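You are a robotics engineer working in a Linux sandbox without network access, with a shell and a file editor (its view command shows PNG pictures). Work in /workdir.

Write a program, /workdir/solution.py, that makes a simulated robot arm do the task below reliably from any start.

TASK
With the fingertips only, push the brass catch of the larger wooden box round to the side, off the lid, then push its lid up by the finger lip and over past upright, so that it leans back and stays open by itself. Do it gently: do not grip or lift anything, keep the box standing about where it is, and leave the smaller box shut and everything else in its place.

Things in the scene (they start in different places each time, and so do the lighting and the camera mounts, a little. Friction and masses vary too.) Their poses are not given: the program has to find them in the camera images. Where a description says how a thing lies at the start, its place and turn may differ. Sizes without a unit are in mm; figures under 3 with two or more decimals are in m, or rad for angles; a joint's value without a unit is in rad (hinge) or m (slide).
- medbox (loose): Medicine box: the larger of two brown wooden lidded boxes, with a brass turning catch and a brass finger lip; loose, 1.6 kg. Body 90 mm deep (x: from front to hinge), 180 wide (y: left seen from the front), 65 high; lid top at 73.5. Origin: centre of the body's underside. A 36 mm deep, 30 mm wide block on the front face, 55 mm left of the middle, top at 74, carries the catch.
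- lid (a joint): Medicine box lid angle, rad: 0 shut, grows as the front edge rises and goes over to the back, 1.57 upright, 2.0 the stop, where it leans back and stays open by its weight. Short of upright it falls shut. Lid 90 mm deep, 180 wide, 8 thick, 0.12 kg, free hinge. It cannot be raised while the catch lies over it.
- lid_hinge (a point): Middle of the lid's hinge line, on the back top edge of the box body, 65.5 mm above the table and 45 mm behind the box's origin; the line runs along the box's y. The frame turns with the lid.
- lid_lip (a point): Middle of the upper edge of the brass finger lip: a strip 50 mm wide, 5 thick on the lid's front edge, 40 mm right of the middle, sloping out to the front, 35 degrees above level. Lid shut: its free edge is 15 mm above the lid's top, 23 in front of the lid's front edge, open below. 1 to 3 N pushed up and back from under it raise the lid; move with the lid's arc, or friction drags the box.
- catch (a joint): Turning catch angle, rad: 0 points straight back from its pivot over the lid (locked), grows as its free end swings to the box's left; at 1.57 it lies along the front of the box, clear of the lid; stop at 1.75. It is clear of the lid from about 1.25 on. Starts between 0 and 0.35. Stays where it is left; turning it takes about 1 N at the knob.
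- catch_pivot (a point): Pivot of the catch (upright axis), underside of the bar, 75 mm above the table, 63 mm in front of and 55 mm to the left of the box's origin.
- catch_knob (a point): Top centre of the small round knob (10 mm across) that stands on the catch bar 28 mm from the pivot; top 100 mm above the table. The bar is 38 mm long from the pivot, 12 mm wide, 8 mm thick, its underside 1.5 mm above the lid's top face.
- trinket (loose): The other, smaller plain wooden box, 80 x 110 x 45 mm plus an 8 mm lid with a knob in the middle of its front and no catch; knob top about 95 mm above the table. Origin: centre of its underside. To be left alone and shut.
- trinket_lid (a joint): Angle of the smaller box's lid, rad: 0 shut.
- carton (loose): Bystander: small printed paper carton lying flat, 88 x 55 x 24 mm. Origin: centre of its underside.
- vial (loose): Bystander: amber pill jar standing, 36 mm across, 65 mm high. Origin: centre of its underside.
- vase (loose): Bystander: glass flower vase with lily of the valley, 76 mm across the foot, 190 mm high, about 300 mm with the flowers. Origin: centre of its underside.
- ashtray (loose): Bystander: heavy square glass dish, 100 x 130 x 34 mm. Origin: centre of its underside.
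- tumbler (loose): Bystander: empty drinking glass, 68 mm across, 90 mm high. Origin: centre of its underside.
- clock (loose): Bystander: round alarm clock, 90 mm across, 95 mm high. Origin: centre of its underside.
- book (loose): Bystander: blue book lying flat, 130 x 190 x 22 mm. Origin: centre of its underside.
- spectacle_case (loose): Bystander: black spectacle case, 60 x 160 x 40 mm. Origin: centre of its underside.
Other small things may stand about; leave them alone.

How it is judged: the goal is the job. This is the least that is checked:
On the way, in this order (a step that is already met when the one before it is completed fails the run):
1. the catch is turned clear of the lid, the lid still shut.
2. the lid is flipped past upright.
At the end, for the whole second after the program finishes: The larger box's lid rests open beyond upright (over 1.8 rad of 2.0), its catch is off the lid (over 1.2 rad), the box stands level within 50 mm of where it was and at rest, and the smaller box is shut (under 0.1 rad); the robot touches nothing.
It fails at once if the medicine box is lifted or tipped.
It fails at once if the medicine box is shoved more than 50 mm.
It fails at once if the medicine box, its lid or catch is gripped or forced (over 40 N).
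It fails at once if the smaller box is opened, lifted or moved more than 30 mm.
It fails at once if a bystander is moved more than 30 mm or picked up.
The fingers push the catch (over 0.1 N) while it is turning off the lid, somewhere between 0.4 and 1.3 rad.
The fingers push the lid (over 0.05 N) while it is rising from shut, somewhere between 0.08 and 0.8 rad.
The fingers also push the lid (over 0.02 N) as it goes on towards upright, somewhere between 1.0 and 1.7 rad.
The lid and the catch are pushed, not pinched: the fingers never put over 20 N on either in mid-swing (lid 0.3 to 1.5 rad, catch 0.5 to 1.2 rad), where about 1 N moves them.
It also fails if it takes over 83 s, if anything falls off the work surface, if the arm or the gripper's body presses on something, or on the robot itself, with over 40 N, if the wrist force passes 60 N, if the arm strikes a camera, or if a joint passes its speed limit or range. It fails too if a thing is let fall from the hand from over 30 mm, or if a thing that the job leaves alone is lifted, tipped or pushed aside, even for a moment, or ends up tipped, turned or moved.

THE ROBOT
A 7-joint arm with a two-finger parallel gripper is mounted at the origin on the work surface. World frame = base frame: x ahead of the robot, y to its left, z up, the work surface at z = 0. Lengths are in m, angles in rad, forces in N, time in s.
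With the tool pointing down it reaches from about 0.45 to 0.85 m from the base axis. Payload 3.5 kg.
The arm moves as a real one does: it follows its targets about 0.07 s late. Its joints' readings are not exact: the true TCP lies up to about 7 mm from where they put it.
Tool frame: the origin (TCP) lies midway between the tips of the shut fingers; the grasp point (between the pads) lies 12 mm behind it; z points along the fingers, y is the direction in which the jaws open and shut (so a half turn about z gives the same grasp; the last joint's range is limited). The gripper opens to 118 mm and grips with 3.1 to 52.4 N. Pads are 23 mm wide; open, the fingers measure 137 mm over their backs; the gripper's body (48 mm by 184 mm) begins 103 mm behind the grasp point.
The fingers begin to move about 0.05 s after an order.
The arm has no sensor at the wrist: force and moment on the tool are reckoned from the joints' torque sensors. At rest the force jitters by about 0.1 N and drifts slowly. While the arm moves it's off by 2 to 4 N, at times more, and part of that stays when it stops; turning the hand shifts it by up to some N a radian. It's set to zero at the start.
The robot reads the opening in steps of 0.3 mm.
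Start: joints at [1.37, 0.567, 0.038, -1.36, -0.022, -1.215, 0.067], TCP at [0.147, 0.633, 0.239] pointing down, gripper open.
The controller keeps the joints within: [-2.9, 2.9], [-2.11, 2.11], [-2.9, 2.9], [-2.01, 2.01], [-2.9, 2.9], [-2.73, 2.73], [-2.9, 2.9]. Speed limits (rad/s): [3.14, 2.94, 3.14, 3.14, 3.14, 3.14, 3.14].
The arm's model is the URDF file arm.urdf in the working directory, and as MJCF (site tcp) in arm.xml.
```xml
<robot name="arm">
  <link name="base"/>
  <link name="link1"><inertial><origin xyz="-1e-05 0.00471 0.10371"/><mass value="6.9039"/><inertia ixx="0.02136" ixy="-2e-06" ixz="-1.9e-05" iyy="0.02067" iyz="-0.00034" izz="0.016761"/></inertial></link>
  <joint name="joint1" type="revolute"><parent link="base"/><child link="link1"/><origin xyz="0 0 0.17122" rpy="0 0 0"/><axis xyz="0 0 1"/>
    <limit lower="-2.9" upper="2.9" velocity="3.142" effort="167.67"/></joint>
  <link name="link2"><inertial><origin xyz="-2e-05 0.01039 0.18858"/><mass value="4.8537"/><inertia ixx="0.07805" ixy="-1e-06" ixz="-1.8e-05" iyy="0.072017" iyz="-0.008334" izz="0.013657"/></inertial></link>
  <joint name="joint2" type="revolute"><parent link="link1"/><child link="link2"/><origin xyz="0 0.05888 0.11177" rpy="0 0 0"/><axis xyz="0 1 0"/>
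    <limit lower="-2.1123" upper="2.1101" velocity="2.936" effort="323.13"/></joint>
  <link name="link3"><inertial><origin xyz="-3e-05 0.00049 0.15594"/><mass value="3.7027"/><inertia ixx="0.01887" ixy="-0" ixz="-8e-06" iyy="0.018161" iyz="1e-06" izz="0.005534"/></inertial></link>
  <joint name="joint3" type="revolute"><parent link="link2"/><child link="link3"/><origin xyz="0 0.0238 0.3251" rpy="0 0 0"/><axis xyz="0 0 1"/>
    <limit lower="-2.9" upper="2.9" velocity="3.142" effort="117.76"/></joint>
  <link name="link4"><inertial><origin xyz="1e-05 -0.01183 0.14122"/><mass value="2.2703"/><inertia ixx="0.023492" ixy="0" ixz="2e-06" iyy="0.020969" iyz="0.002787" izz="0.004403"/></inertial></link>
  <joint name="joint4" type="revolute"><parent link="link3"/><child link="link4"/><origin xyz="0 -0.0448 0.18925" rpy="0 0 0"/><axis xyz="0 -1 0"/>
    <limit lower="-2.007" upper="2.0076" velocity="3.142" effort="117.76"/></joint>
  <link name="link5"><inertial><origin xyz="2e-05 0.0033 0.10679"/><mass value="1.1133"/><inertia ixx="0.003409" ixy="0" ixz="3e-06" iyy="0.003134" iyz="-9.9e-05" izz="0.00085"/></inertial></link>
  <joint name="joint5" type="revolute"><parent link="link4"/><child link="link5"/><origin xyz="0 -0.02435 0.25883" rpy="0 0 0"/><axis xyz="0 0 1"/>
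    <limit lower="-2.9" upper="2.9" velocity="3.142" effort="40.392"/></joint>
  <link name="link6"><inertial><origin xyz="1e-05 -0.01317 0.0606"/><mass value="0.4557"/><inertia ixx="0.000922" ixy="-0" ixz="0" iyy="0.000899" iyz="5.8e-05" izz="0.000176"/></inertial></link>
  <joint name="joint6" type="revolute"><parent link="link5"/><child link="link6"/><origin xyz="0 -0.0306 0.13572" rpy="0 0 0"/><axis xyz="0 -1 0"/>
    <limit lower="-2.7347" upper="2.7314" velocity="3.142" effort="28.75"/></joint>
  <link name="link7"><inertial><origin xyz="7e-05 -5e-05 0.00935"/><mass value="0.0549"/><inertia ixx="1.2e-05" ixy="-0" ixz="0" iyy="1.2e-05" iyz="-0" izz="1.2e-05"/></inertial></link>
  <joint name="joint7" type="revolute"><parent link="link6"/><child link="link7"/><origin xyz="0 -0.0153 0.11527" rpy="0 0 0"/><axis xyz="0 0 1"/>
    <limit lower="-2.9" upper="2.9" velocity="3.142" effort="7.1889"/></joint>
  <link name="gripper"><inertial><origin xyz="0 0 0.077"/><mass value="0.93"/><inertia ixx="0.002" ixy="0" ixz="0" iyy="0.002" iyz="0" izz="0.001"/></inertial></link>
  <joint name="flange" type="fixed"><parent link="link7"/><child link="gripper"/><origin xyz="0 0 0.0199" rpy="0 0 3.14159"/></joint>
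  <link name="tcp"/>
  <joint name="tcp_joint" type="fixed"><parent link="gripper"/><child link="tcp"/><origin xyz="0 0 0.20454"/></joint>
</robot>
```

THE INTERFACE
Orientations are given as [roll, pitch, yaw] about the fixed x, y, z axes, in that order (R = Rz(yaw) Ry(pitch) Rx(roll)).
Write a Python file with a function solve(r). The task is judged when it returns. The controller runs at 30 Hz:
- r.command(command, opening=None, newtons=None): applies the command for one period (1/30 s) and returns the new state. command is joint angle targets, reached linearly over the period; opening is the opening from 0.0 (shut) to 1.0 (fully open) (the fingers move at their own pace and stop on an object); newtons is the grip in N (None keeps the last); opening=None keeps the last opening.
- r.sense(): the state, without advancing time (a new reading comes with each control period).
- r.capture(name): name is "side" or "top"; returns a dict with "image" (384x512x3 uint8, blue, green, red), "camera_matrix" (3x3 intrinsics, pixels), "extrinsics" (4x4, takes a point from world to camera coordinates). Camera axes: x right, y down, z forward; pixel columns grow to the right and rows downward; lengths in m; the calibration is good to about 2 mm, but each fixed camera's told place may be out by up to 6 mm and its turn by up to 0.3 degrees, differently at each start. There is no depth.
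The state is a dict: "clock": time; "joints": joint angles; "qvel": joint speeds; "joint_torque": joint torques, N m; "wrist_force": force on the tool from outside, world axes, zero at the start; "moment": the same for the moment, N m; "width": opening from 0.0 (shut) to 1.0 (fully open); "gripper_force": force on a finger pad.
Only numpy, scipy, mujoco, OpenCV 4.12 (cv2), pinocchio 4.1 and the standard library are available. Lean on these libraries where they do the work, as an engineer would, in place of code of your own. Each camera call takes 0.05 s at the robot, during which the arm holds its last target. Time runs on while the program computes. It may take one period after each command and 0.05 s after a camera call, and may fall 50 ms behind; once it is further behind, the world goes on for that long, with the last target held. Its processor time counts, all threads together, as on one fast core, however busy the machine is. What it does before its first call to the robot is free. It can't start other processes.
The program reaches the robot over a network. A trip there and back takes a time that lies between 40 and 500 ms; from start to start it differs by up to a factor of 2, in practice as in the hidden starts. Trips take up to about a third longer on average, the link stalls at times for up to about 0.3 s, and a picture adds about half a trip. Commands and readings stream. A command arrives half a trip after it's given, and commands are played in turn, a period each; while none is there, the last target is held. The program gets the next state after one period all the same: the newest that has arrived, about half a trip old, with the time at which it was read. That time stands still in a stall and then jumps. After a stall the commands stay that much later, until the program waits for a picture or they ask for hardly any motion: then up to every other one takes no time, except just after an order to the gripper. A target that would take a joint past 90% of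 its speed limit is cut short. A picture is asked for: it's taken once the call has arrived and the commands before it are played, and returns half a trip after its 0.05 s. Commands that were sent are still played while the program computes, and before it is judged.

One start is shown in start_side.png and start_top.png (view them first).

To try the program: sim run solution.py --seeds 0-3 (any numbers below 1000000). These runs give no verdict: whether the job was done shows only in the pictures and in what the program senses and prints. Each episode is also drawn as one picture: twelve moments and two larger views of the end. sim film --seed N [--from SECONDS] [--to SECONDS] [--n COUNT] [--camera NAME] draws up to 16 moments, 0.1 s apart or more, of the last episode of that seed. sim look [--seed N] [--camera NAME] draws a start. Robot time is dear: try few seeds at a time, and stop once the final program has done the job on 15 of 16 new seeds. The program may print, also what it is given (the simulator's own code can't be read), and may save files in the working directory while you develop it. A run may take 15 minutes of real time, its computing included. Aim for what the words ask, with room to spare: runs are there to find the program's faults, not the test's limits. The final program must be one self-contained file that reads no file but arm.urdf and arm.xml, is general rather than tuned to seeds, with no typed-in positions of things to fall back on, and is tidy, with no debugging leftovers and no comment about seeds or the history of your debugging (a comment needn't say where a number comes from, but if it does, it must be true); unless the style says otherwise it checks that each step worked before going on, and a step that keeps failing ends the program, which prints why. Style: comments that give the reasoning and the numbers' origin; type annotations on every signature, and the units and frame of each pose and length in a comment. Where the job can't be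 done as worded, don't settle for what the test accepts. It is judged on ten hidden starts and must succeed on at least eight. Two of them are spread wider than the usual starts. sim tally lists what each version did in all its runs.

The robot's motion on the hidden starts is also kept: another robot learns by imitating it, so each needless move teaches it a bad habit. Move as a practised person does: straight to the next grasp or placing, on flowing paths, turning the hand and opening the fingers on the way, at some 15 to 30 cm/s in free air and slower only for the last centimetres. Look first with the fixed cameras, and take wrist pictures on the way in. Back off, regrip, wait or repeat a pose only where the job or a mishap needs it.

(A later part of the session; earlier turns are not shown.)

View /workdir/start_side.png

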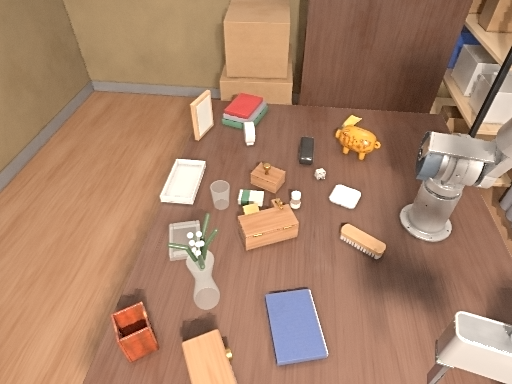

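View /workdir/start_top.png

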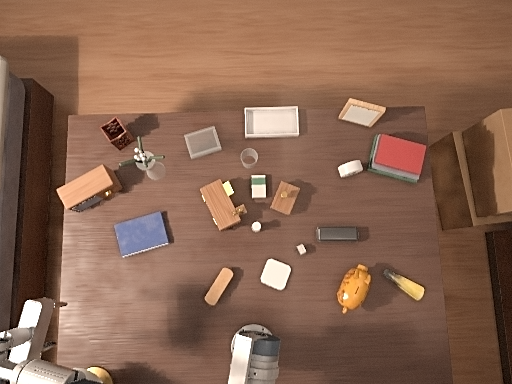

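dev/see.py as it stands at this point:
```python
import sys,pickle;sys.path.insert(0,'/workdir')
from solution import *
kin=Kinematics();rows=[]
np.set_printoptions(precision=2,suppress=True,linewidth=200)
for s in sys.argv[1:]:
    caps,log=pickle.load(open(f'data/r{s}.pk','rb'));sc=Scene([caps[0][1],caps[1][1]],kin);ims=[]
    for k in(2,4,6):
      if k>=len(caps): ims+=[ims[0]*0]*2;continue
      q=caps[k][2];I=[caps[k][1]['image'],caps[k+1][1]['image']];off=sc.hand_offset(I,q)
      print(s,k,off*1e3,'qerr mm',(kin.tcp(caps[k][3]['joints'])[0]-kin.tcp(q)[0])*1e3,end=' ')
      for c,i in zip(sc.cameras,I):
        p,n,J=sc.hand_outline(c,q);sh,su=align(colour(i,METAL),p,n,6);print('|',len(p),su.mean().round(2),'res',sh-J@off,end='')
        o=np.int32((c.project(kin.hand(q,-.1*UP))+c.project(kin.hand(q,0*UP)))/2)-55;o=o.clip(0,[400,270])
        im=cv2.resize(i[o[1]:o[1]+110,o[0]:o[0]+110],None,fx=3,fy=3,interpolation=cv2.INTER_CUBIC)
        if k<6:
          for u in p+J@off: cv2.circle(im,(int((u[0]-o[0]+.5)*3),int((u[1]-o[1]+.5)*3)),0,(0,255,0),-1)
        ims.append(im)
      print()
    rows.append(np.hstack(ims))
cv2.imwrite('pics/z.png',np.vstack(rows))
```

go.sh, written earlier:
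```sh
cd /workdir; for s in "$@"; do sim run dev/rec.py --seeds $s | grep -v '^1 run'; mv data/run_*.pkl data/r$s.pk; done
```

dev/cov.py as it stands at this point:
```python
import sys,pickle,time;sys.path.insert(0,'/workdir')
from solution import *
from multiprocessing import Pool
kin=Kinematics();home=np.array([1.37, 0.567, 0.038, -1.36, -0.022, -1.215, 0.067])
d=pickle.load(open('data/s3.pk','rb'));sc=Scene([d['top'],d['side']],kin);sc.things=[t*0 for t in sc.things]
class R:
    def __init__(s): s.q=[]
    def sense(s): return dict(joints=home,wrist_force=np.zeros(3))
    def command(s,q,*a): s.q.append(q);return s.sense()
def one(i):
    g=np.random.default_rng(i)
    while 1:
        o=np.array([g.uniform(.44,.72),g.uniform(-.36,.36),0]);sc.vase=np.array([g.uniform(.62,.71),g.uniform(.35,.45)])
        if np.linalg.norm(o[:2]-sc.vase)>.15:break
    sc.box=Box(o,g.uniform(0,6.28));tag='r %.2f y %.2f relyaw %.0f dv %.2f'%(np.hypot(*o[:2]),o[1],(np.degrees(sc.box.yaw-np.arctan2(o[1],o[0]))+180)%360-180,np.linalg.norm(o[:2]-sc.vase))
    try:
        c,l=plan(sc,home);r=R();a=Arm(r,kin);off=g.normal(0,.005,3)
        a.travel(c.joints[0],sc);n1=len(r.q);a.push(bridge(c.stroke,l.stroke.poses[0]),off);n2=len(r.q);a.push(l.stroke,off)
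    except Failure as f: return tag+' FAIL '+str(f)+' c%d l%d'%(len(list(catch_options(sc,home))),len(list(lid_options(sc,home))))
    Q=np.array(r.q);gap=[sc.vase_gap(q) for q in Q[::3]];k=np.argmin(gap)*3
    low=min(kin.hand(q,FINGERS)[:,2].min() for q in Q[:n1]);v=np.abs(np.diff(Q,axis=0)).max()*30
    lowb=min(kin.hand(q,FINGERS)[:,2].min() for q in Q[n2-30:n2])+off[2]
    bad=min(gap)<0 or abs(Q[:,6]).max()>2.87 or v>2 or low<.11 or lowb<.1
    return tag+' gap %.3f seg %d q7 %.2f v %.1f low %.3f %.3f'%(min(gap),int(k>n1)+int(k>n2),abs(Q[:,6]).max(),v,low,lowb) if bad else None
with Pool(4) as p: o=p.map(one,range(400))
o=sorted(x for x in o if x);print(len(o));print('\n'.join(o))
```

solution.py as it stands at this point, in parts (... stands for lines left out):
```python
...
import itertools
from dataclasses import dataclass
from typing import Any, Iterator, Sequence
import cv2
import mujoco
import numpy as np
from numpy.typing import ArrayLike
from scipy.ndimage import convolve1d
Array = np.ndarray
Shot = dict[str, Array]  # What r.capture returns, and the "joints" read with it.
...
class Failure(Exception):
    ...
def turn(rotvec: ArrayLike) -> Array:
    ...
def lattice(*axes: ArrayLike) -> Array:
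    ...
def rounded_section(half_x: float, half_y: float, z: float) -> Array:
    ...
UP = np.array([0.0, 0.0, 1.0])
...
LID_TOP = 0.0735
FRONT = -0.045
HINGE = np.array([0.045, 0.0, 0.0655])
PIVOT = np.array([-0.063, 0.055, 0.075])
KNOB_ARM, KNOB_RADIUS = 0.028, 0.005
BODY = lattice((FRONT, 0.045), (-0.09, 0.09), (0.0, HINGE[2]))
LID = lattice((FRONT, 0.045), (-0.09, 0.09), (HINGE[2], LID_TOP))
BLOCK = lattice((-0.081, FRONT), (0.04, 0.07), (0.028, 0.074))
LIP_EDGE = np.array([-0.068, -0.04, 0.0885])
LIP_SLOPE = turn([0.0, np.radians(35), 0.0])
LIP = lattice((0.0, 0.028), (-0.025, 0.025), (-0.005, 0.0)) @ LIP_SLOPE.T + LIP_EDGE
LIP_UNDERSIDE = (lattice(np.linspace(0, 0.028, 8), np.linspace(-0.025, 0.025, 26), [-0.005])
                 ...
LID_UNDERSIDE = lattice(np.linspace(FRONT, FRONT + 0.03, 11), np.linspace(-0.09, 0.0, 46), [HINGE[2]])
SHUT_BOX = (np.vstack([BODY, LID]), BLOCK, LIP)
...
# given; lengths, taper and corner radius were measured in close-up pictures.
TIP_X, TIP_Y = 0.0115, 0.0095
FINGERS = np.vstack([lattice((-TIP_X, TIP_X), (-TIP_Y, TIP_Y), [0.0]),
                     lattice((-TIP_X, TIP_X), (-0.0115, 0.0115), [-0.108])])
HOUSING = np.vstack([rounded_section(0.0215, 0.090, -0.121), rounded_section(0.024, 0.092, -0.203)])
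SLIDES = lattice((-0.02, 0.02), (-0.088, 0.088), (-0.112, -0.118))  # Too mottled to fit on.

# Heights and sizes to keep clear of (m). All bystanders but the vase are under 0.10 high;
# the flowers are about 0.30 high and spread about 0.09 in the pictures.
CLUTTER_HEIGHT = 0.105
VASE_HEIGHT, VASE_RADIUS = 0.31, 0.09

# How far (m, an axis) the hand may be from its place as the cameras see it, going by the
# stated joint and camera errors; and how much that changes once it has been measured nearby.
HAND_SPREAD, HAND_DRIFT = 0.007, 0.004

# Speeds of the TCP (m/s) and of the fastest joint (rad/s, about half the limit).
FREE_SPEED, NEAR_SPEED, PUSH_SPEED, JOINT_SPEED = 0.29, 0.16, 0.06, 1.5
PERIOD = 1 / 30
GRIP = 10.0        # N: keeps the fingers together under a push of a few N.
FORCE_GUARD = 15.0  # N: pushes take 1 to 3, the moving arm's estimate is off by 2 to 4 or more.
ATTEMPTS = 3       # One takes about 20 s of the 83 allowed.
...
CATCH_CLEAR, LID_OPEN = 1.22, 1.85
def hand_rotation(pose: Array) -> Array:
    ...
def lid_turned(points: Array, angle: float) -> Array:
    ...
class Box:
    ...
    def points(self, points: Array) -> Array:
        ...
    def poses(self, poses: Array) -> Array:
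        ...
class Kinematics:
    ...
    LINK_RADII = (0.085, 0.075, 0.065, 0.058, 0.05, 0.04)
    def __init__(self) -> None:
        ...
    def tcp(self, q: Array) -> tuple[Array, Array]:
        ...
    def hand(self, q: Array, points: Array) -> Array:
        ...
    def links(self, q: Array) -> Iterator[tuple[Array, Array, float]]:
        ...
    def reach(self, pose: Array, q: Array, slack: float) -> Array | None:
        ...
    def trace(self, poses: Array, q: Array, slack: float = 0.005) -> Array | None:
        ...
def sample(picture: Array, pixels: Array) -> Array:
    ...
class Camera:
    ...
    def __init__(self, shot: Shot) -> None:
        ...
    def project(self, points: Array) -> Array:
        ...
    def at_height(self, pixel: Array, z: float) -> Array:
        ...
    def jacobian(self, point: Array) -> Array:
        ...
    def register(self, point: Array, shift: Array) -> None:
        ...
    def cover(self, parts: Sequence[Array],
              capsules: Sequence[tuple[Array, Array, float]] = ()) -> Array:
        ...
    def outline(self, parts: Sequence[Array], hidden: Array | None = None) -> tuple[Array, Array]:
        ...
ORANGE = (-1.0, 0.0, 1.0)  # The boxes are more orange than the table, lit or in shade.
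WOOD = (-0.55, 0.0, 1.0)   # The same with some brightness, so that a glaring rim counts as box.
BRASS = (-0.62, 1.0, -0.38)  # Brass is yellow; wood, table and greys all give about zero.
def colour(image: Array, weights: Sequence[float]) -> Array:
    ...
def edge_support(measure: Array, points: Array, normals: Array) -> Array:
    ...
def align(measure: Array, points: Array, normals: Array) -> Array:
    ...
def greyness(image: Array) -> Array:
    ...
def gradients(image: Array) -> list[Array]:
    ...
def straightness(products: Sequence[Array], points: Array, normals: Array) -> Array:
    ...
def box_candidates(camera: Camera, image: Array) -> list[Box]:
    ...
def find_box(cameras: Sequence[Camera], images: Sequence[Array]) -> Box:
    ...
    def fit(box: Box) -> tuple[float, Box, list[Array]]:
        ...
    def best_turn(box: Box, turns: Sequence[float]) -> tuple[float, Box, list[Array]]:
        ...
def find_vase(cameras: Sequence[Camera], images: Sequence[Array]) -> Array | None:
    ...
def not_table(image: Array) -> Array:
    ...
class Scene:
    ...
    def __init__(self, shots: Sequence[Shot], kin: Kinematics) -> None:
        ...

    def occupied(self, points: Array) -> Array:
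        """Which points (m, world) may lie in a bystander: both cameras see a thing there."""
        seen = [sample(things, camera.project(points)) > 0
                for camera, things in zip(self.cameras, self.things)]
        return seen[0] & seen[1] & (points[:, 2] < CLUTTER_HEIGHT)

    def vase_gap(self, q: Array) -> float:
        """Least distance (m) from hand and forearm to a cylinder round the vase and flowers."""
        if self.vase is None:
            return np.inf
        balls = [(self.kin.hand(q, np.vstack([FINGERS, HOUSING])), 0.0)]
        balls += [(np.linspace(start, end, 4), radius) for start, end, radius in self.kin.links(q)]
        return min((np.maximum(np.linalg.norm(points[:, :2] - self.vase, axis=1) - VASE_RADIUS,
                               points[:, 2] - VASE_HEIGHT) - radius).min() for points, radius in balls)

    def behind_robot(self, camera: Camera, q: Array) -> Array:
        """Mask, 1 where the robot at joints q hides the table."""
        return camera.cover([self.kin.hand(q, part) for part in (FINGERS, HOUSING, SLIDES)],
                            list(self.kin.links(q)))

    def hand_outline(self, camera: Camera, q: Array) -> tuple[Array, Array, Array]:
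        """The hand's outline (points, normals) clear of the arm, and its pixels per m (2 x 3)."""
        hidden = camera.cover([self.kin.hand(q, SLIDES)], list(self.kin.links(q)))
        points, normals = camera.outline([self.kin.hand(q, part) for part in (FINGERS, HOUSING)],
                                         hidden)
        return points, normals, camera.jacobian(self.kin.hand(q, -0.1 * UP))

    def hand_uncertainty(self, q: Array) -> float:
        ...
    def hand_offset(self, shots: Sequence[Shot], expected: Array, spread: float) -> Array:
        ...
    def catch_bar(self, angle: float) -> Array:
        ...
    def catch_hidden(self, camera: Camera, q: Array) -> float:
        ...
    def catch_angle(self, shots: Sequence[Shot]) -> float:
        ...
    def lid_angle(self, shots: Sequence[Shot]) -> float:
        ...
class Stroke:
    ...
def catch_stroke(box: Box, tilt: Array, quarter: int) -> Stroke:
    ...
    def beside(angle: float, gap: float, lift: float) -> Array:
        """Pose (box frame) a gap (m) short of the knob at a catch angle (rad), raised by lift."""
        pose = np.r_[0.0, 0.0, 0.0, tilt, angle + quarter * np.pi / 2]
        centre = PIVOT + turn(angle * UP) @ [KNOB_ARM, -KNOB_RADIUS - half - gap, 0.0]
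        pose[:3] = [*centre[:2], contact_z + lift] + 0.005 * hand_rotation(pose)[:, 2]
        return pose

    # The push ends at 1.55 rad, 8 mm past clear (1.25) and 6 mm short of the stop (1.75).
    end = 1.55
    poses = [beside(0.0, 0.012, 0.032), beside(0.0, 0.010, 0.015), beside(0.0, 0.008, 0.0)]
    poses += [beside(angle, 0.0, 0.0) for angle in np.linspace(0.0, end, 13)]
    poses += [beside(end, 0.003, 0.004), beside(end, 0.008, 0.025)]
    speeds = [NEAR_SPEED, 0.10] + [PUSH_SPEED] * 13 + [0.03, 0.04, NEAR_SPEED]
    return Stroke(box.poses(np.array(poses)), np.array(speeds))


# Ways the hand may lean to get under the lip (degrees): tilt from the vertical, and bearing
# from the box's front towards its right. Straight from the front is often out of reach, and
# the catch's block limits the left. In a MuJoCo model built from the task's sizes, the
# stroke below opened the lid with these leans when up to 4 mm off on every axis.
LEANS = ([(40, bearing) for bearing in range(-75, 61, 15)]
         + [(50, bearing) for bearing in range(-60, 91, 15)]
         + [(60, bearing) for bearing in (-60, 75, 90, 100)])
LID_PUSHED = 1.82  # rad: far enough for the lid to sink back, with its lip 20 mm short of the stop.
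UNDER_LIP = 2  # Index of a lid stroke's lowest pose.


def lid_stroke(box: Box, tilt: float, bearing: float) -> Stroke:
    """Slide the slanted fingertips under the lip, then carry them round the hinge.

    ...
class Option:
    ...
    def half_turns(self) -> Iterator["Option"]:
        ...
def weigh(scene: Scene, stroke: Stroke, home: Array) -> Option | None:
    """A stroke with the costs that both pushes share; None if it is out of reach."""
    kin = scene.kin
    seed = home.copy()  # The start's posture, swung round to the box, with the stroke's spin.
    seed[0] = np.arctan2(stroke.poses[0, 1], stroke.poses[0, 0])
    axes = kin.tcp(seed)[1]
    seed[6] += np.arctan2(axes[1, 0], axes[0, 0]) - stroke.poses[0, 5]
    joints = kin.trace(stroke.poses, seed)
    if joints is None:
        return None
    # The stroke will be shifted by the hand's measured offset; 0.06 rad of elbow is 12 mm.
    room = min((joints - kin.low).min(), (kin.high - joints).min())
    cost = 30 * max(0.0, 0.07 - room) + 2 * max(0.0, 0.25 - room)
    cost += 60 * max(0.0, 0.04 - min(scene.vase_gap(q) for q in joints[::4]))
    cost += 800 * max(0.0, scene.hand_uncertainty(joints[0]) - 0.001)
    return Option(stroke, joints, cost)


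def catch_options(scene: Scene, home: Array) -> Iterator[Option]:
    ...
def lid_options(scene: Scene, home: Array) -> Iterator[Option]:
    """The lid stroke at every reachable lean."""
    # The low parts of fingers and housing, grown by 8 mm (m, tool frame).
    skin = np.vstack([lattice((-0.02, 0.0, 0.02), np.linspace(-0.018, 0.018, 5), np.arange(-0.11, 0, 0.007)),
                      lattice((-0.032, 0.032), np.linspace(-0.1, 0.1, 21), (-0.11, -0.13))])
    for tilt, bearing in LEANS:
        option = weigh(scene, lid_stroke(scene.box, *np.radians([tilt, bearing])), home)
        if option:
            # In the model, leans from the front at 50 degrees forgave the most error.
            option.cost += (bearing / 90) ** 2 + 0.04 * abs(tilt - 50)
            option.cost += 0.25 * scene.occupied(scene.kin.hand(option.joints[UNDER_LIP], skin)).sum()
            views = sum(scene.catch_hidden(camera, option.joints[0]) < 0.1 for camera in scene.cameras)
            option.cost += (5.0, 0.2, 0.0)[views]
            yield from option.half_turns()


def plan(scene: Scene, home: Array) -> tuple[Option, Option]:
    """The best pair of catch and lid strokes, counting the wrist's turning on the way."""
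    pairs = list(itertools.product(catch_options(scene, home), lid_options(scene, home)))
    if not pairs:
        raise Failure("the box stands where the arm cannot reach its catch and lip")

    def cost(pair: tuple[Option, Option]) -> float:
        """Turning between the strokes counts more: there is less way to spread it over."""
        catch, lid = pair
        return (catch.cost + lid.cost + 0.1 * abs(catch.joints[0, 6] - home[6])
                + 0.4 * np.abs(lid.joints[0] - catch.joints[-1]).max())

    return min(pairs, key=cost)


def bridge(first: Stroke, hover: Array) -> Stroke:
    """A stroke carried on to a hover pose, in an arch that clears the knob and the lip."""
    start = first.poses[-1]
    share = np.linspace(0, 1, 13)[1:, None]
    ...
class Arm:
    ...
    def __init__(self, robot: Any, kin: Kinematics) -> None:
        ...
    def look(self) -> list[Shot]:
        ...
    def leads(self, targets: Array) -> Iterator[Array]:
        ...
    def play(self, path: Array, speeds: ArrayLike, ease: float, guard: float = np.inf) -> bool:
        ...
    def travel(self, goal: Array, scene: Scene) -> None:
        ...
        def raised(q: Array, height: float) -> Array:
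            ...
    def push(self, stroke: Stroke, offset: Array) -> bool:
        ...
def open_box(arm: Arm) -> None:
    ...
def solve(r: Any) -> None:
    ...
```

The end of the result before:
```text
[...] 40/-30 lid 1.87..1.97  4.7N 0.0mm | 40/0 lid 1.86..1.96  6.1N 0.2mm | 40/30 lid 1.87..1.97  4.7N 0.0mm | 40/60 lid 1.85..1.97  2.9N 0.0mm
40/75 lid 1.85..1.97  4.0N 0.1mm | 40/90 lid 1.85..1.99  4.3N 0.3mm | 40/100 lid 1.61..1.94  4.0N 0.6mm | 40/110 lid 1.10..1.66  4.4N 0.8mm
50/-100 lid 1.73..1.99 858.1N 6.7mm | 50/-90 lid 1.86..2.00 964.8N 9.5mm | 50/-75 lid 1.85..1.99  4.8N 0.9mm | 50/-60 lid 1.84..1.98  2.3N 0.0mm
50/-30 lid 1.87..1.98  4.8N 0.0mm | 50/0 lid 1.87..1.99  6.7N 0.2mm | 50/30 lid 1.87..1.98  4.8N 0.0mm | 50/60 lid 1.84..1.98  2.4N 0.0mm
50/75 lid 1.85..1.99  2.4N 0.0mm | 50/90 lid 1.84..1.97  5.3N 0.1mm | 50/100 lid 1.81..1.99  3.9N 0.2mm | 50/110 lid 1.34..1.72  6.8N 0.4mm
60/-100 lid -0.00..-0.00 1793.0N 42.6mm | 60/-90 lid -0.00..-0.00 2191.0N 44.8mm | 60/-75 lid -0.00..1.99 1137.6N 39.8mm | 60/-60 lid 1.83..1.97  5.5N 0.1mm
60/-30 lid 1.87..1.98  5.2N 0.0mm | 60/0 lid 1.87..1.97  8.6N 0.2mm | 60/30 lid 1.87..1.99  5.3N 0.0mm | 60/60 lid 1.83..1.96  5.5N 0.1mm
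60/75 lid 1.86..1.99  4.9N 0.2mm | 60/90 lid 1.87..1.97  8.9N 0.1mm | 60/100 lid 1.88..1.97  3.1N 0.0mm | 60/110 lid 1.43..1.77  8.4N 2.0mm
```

```bash
cd /workdir; python3 - <<'E'
s=open('solution.py').read()
def rep(a,b):
    global s
    assert a in s,a
    s=s.replace(a,b)
def between(a,b,new):
    global s
    i=s.index(a);j=s.index(b,i);s=s[:i]+new+s[j:]
between("LEANS = (","LID_PUSHED =",'''LEANS = ([(32, bearing) for bearing in (-90, -75, -60, -30, 0, 30, 60, 75)]
         + [(40, bearing) for bearing in range(-75, 91, 15)]
         + [(50, bearing) for bearing in range(-60, 91, 15)]
         + [(60, bearing) for bearing in (-60, -30, 0, 30, 60, 75, 90, 100)])
''')
between("# Heights and sizes to keep clear of","# How far (m, an axis)",'''# Things to keep clear of (m). All bystanders but the vase are at most 0.095 high. The vase
# is 0.04 in radius up to 0.19; in the pictures its leaves spread to 0.075 above that. Both
# radii have 0.015 added for the error in finding it.
CLUTTER_HEIGHT = 0.105
VASE_HEIGHT = 0.31
VASE_PROFILE = ((0.18, 0.25), (0.055, 0.09))  # heights, radii

''')
between("    def vase_gap(","    def behind_robot(",'''    def vase_gap(self, q: Array) -> float:
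        """About how far (m) the robot at joints q is from the vase and its flowers."""
        if self.vase is None:
            return np.inf
        balls = [np.c_[self.kin.hand(q, HAND_HULL), np.zeros(len(HAND_HULL))]]
        balls += [np.linspace([*start, radius], [*end, radius], 4)
                  for start, end, radius in self.kin.links(q)]
        x, y, z, radius = np.vstack(balls).T
        beside = np.hypot(x - self.vase[0], y - self.vase[1]) - np.interp(z, *VASE_PROFILE)
        return float((np.maximum(beside, z - VASE_HEIGHT) - radius).min())

    def vase_cost(self, joints: Array) -> float:
        """A planning cost for passing the vase within 30 mm, and a steep one for brushing it."""
        gap = min(self.vase_gap(q) for q in joints)
        return 50 * max(0.0, 0.03 - gap) + 200 * max(0.0, -gap)

''')
rep("SLIDES = ","HAND_HULL = np.vstack([FINGERS, lattice((-0.024, 0.024), np.linspace(-0.09, 0.09, 5), (-0.12, -0.2))])\nSLIDES = ")
rep("cost += 60 * max(0.0, 0.04 - min(scene.vase_gap(q) for q in joints[::4]))","cost += scene.vase_cost(joints[::3])")
rep("    return min(pairs, key=cost)\n",'''    # The way from one stroke to the other must miss the vase too. That can only add to a
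    # pair's cost, so the search stops at the first pair that is too dear without it.
    best, least = pairs[0], np.inf
    for catch, lid in sorted(pairs, key=cost):
        if cost((catch, lid)) >= least:
            break
        between = np.linspace(catch.joints[-1], lid.joints[0], 6)[1:-1]
        total = cost((catch, lid)) + scene.vase_cost(between)
        if total < least:
            best, least = (catch, lid), total
    return best
''')
rep("option.cost += (bearing / 90) ** 2 + 0.04 * abs(tilt - 50)","option.cost += (bearing / 90) ** 2 * (1 + (tilt < 40)) + 0.004 * (tilt - 50) ** 2")
open('solution.py','w').write(s)
E
sed -i 's/bad=min(gap)<0 /bad=min(gap)<-.005 /; s/lowb<.1$/lowb<.095/' dev/cov.py; python3 dev/cov.py; bash dev/go.sh 6 10 2 8 17
```

```text
26
r 0.59 y 0.20 relyaw -151 dv 0.20 gap -0.011 seg 0 q7 2.61 v 1.5 low 0.123 0.106
r 0.59 y 0.27 relyaw -100 dv 0.19 gap -0.017 seg 1 q7 2.58 v 1.5 low 0.121 0.113
r 0.59 y 0.27 relyaw -83 dv 0.15 gap -0.045 seg 1 q7 1.62 v 1.5 low 0.121 0.112
r 0.60 y 0.27 relyaw -131 dv 0.15 gap -0.042 seg 1 q7 2.72 v 1.5 low 0.121 0.112
r 0.63 y 0.19 relyaw 176 dv 0.18 gap -0.006 seg 0 q7 2.41 v 1.5 low 0.121 0.110
r 0.63 y 0.22 relyaw -17 dv 0.17 gap -0.008 seg 1 q7 2.51 v 1.5 low 0.120 0.112
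r 0.64 y 0.10 relyaw -134 dv 0.26 gap -0.009 seg 2 q7 2.42 v 1.5 low 0.123 0.116
r 0.64 y 0.25 relyaw -167 dv 0.17 gap -0.009 seg 0 q7 2.23 v 1.5 low 0.121 0.098
r 0.64 y 0.33 relyaw -113 dv 0.17 gap -0.025 seg 1 q7 2.39 v 1.5 low 0.120 0.112
r 0.66 y 0.14 relyaw -124 dv 0.22 gap -0.007 seg 0 q7 2.70 v 1.5 low 0.120 0.111
r 0.66 y 0.33 relyaw 173 dv 0.15 gap -0.032 seg 2 q7 2.36 v 1.5 low 0.121 0.112
r 0.67 y 0.18 relyaw -28 dv 0.18 gap -0.027 seg 1 q7 2.49 v 1.5 low 0.120 0.111
r 0.68 y 0.19 relyaw -137 dv 0.18 gap -0.022 seg 0 q7 2.53 v 1.5 low 0.121 0.111
r 0.69 y 0.21 relyaw -141 dv 0.22 gap -0.005 seg 1 q7 2.56 v 1.5 low 0.121 0.110
r 0.70 y 0.15 relyaw -88 dv 0.27 gap -0.008 seg 2 q7 1.44 v 1.5 low 0.123 0.116
r 0.70 y 0.22 relyaw 1 dv 0.16 gap -0.012 seg 0 q7 2.48 v 1.5 low 0.121 0.111
r 0.70 y 0.23 relyaw -97 dv 0.18 gap -0.041 seg 2 q7 1.80 v 1.5 low 0.121 0.109
r 0.71 y 0.23 relyaw 18 dv 0.19 gap -0.008 seg 0 q7 2.38 v 1.5 low 0.120 0.111
r 0.72 y 0.03 relyaw -124 dv 0.37 gap -0.012 seg 2 q7 0.90 v 1.5 low 0.123 0.117
r 0.73 y 0.17 relyaw -101 dv 0.20 gap -0.028 seg 1 q7 2.22 v 1.5 low 0.120 0.115
r 0.73 y 0.19 relyaw -70 dv 0.25 gap -0.005 seg 0 q7 2.04 v 1.5 low 0.123 0.094
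r 0.73 y 0.21 relyaw -58 dv 0.16 gap -0.040 seg 0 q7 2.40 v 1.5 low 0.120 0.087
r 0.74 y 0.20 relyaw -108 dv 0.21 gap -0.025 seg 2 q7 2.73 v 1.5 low 0.121 0.118
r 0.74 y 0.24 relyaw -29 dv 0.19 gap -0.015 seg 0 q7 2.48 v 1.5 low 0.120 0.110
r 0.74 y 0.24 relyaw 22 dv 0.15 gap -0.013 seg 1 q7 2.28 v 1.5 low 0.120 0.110
r 0.75 y 0.20 relyaw -97 dv 0.21 gap -0.039 seg 1 q7 1.67 v 1.5 low 0.120 0.113
seed 6: ran (17.1 s, 0.68 s of it while the program computed)
  peaks (forces smoothed over 0.04 s; joint_speed as a share of its limit): {'wrist_N': 2.38, 'joint_speed': 0.48}
  printed:
    Box(origin=array([0.51884806, 0.2505298 , 0.        ]), yaw=np.float64(3.784091123087667)) tilt 0.1 cost 1.2 | T 50 psi 90 cost 4.0
    offset [-1.2  0.4  6.6] t 5.4417
    offset [-4.2  2.8  3.6] t 10.4833
    done: catch seen at 1.45 rad, lid at 2.0 rad
seed 6 drawn, picture: /workdir/pics/film_44_6.png
seed 10: ran (16.67 s, 0.68 s of it while the program computed)
  peaks (forces smoothed over 0.04 s; joint_speed as a share of its limit): {'wrist_N': 1.96, 'joint_speed': 0.48}
  printed:
    Box(origin=array([0.61772191, 0.2371759 , 0.        ]), yaw=np.float64(0.30679938779914945)) tilt 0.2 cost 1.8 | T 50 psi 60 cost 1.3
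    offset [4.1 2.1 3.8] t 5.7583
    offset [5.6 4.1 6.9] t 10.1917
    done: catch seen at 1.50 rad, lid at 2.0 rad
seed 10 drawn, picture: /workdir/pics/film_45_10.png
seed 2: ran (16.02 s, 0.81 s of it while the program computed)
  peaks (forces smoothed over 0.04 s; joint_speed as a share of its limit): {'wrist_N': 2.24, 'joint_speed': 0.48}
  printed:
    Box(origin=array([0.56186834, 0.29970008, 0.        ]), yaw=np.float64(0.4415987755982988)) tilt 0.1 cost 1.7 | T 50 psi 75 cost 1.2
    offset [8.9 5.6 2.5] t 5.0
    offset [12.3  5.7  3.9] t 9.5083
    done: catch seen at 1.40 rad, lid at 2.0 rad
seed 2 drawn, picture: /workdir/pics/film_46_2.png
seed 8: ran (16.44 s, 0.73 s of it while the program computed)
  peaks (forces smoothed over 0.04 s; joint_speed as a share of its limit): {'wrist_N': 2.7, 'joint_speed': 0.48}
  printed:
    Box(origin=array([0.63387673, 0.15141161, 0.        ]), yaw=np.float64(0.928297857297023)) tilt 0.0 cost 0.9 | T 40 psi 45 cost 1.2
    offset [ 5.  -0.1  0.9] t 5.625
    offset [5.5 0.1 3.3] t 9.8833
    done: catch seen at 1.40 rad, lid at 2.0 rad
seed 8 drawn, picture: /workdir/pics/film_47_8.png
seed 17: ran (17.24 s, 0.85 s of it while the program computed)
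  peaks (forces smoothed over 0.04 s; joint_speed as a share of its limit): {'wrist_N': 2.73, 'joint_speed': 0.48}
  printed:
    Box(origin=array([0.57741308, 0.19114048, 0.        ]), yaw=np.float64(6.222285613280012)) tilt 0.2 cost 1.6 | T 50 psi 90 cost 2.0
    offset [-3.2  9.8  5. ] t 5.7583
    offset [-2.2  9.7  4.6] t 10.4167
    done: catch seen at 1.60 rad, lid at 2.0 rad
seed 17 drawn, picture: /workdir/pics/film_48_17.png
```

```bash
cd /workdir; cat > dev/see.py <<'E'
import sys,pickle;sys.path.insert(0,'/workdir')
from solution import *
kin=Kinematics();rows=[]
np.set_printoptions(precision=1,suppress=True,linewidth=200)
for s in sys.argv[1:]:
    caps,log=pickle.load(open(f'data/r{s}.pk','rb'));sc=Scene([caps[0][1],caps[1][1]],kin);ims=[];off=np.zeros(3);sp=.007;R=turn(sc.box.yaw*UP);offs=[]
    for k in(2,4,6):
      sh=[dict(c[1],joints=c[3]['joints']) for c in caps[k:k+2]];off=sc.hand_offset(sh,off,sp);sp=.004;offs.append(off)
      for c,x in zip(sc.cameras,sh):
        q=x['joints'];p,n,J=sc.hand_outline(c,q)
        o=np.int32((c.project(kin.hand(q,-.07*UP))+c.project(sc.box.points(.07*UP)))/2)-55;o=o.clip(0,[400,270])
        im=cv2.resize(x['image'][o[1]:o[1]+110,o[0]:o[0]+110],None,fx=3,fy=3,interpolation=cv2.INTER_CUBIC)
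        if k<6:
          for u in p+J@off: cv2.circle(im,(int((u[0]-o[0]+.5)*3),int((u[1]-o[1]+.5)*3)),0,(0,255,0),-1)
        ims.append(im)
    rows.append(np.hstack(ims))
    P=np.array([(kin.tcp(st['joints'])[0]+offs[0]-sc.box.origin)@R for q,st in log[caps[2][4]:caps[4][4]]])
    d=P[:,:2]-PIVOT[:2];a=np.arctan2(d[:,1],d[:,0]);m=(P[:,2]<.1)&(a>-.3)&(a<.9)
    F=np.array([st['wrist_force'] for q,st in log]);g=[np.linalg.norm(F[caps[k][4]:caps[k+2][4]]-caps[k+1][3]['wrist_force'],axis=1).max() for k in(2,4)]
    tip=np.array([kin.tcp(q)[0] for q,_ in log]);v=np.linalg.norm(np.diff(tip,axis=0),axis=1)*30
    print(s,'off',*(np.array(offs)*1e3),'sweep z %.1f..%.1f'%(P[m,2].min()*1e3,P[m,2].max()*1e3),'rad %.1f..%.1f'%(np.hypot(*d[m].T).min()*1e3,np.hypot(*d[m].T).max()*1e3),'guard',np.array(g),'vase %.3f'%min(sc.vase_gap(q) for q,_ in log[::3]),'vmax %.2f'%v.max(),'catch end',sc.catch_angle(sh).__round__(2))
cv2.imwrite('pics/z.png',np.vstack(rows[:5]))
E
python3 dev/see.py 6 10 2 8 17
```

View /workdir/pics/z.png

View /workdir/pics/film_44_6.png

```text
6 off [-1.2  0.4  6.6] [-4.2  2.8  3.6] [-4.1  3.5  3.1] sweep z 89.7..90.5 rad 32.8..33.7 guard [5.9 4. ] vase 0.027 vmax 0.31 catch end 1.5
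10 off [4.1 2.1 3.8] [5.6 4.1 6.9] [3.8 5.4 7.7] sweep z 90.5..91.7 rad 30.0..32.2 guard [4.9 5.3] vase 0.008 vmax 0.30 catch end 1.5
2 off [8.9 5.6 2.5] [12.3  5.7  3.9] [10.2  7.7  6.2] sweep z 90.6..91.8 rad 31.5..32.4 guard [6.  4.3] vase 0.029 vmax 0.31 catch end 1.4
8 off [ 5.  -0.1  0.9] [5.5 0.1 3.3] [5.2 2.  5.8] sweep z 91.2..91.5 rad 30.8..31.6 guard [7.3 4.4] vase 0.038 vmax 0.30 catch end 1.4
17 off [-3.2  9.8  5. ] [-2.2  9.7  4.6] [-3.2  9.4  4.7] sweep z 90.2..91.4 rad 29.2..30.9 guard [3.8 3.6] vase 0.012 vmax 0.30 catch end 1.6
```

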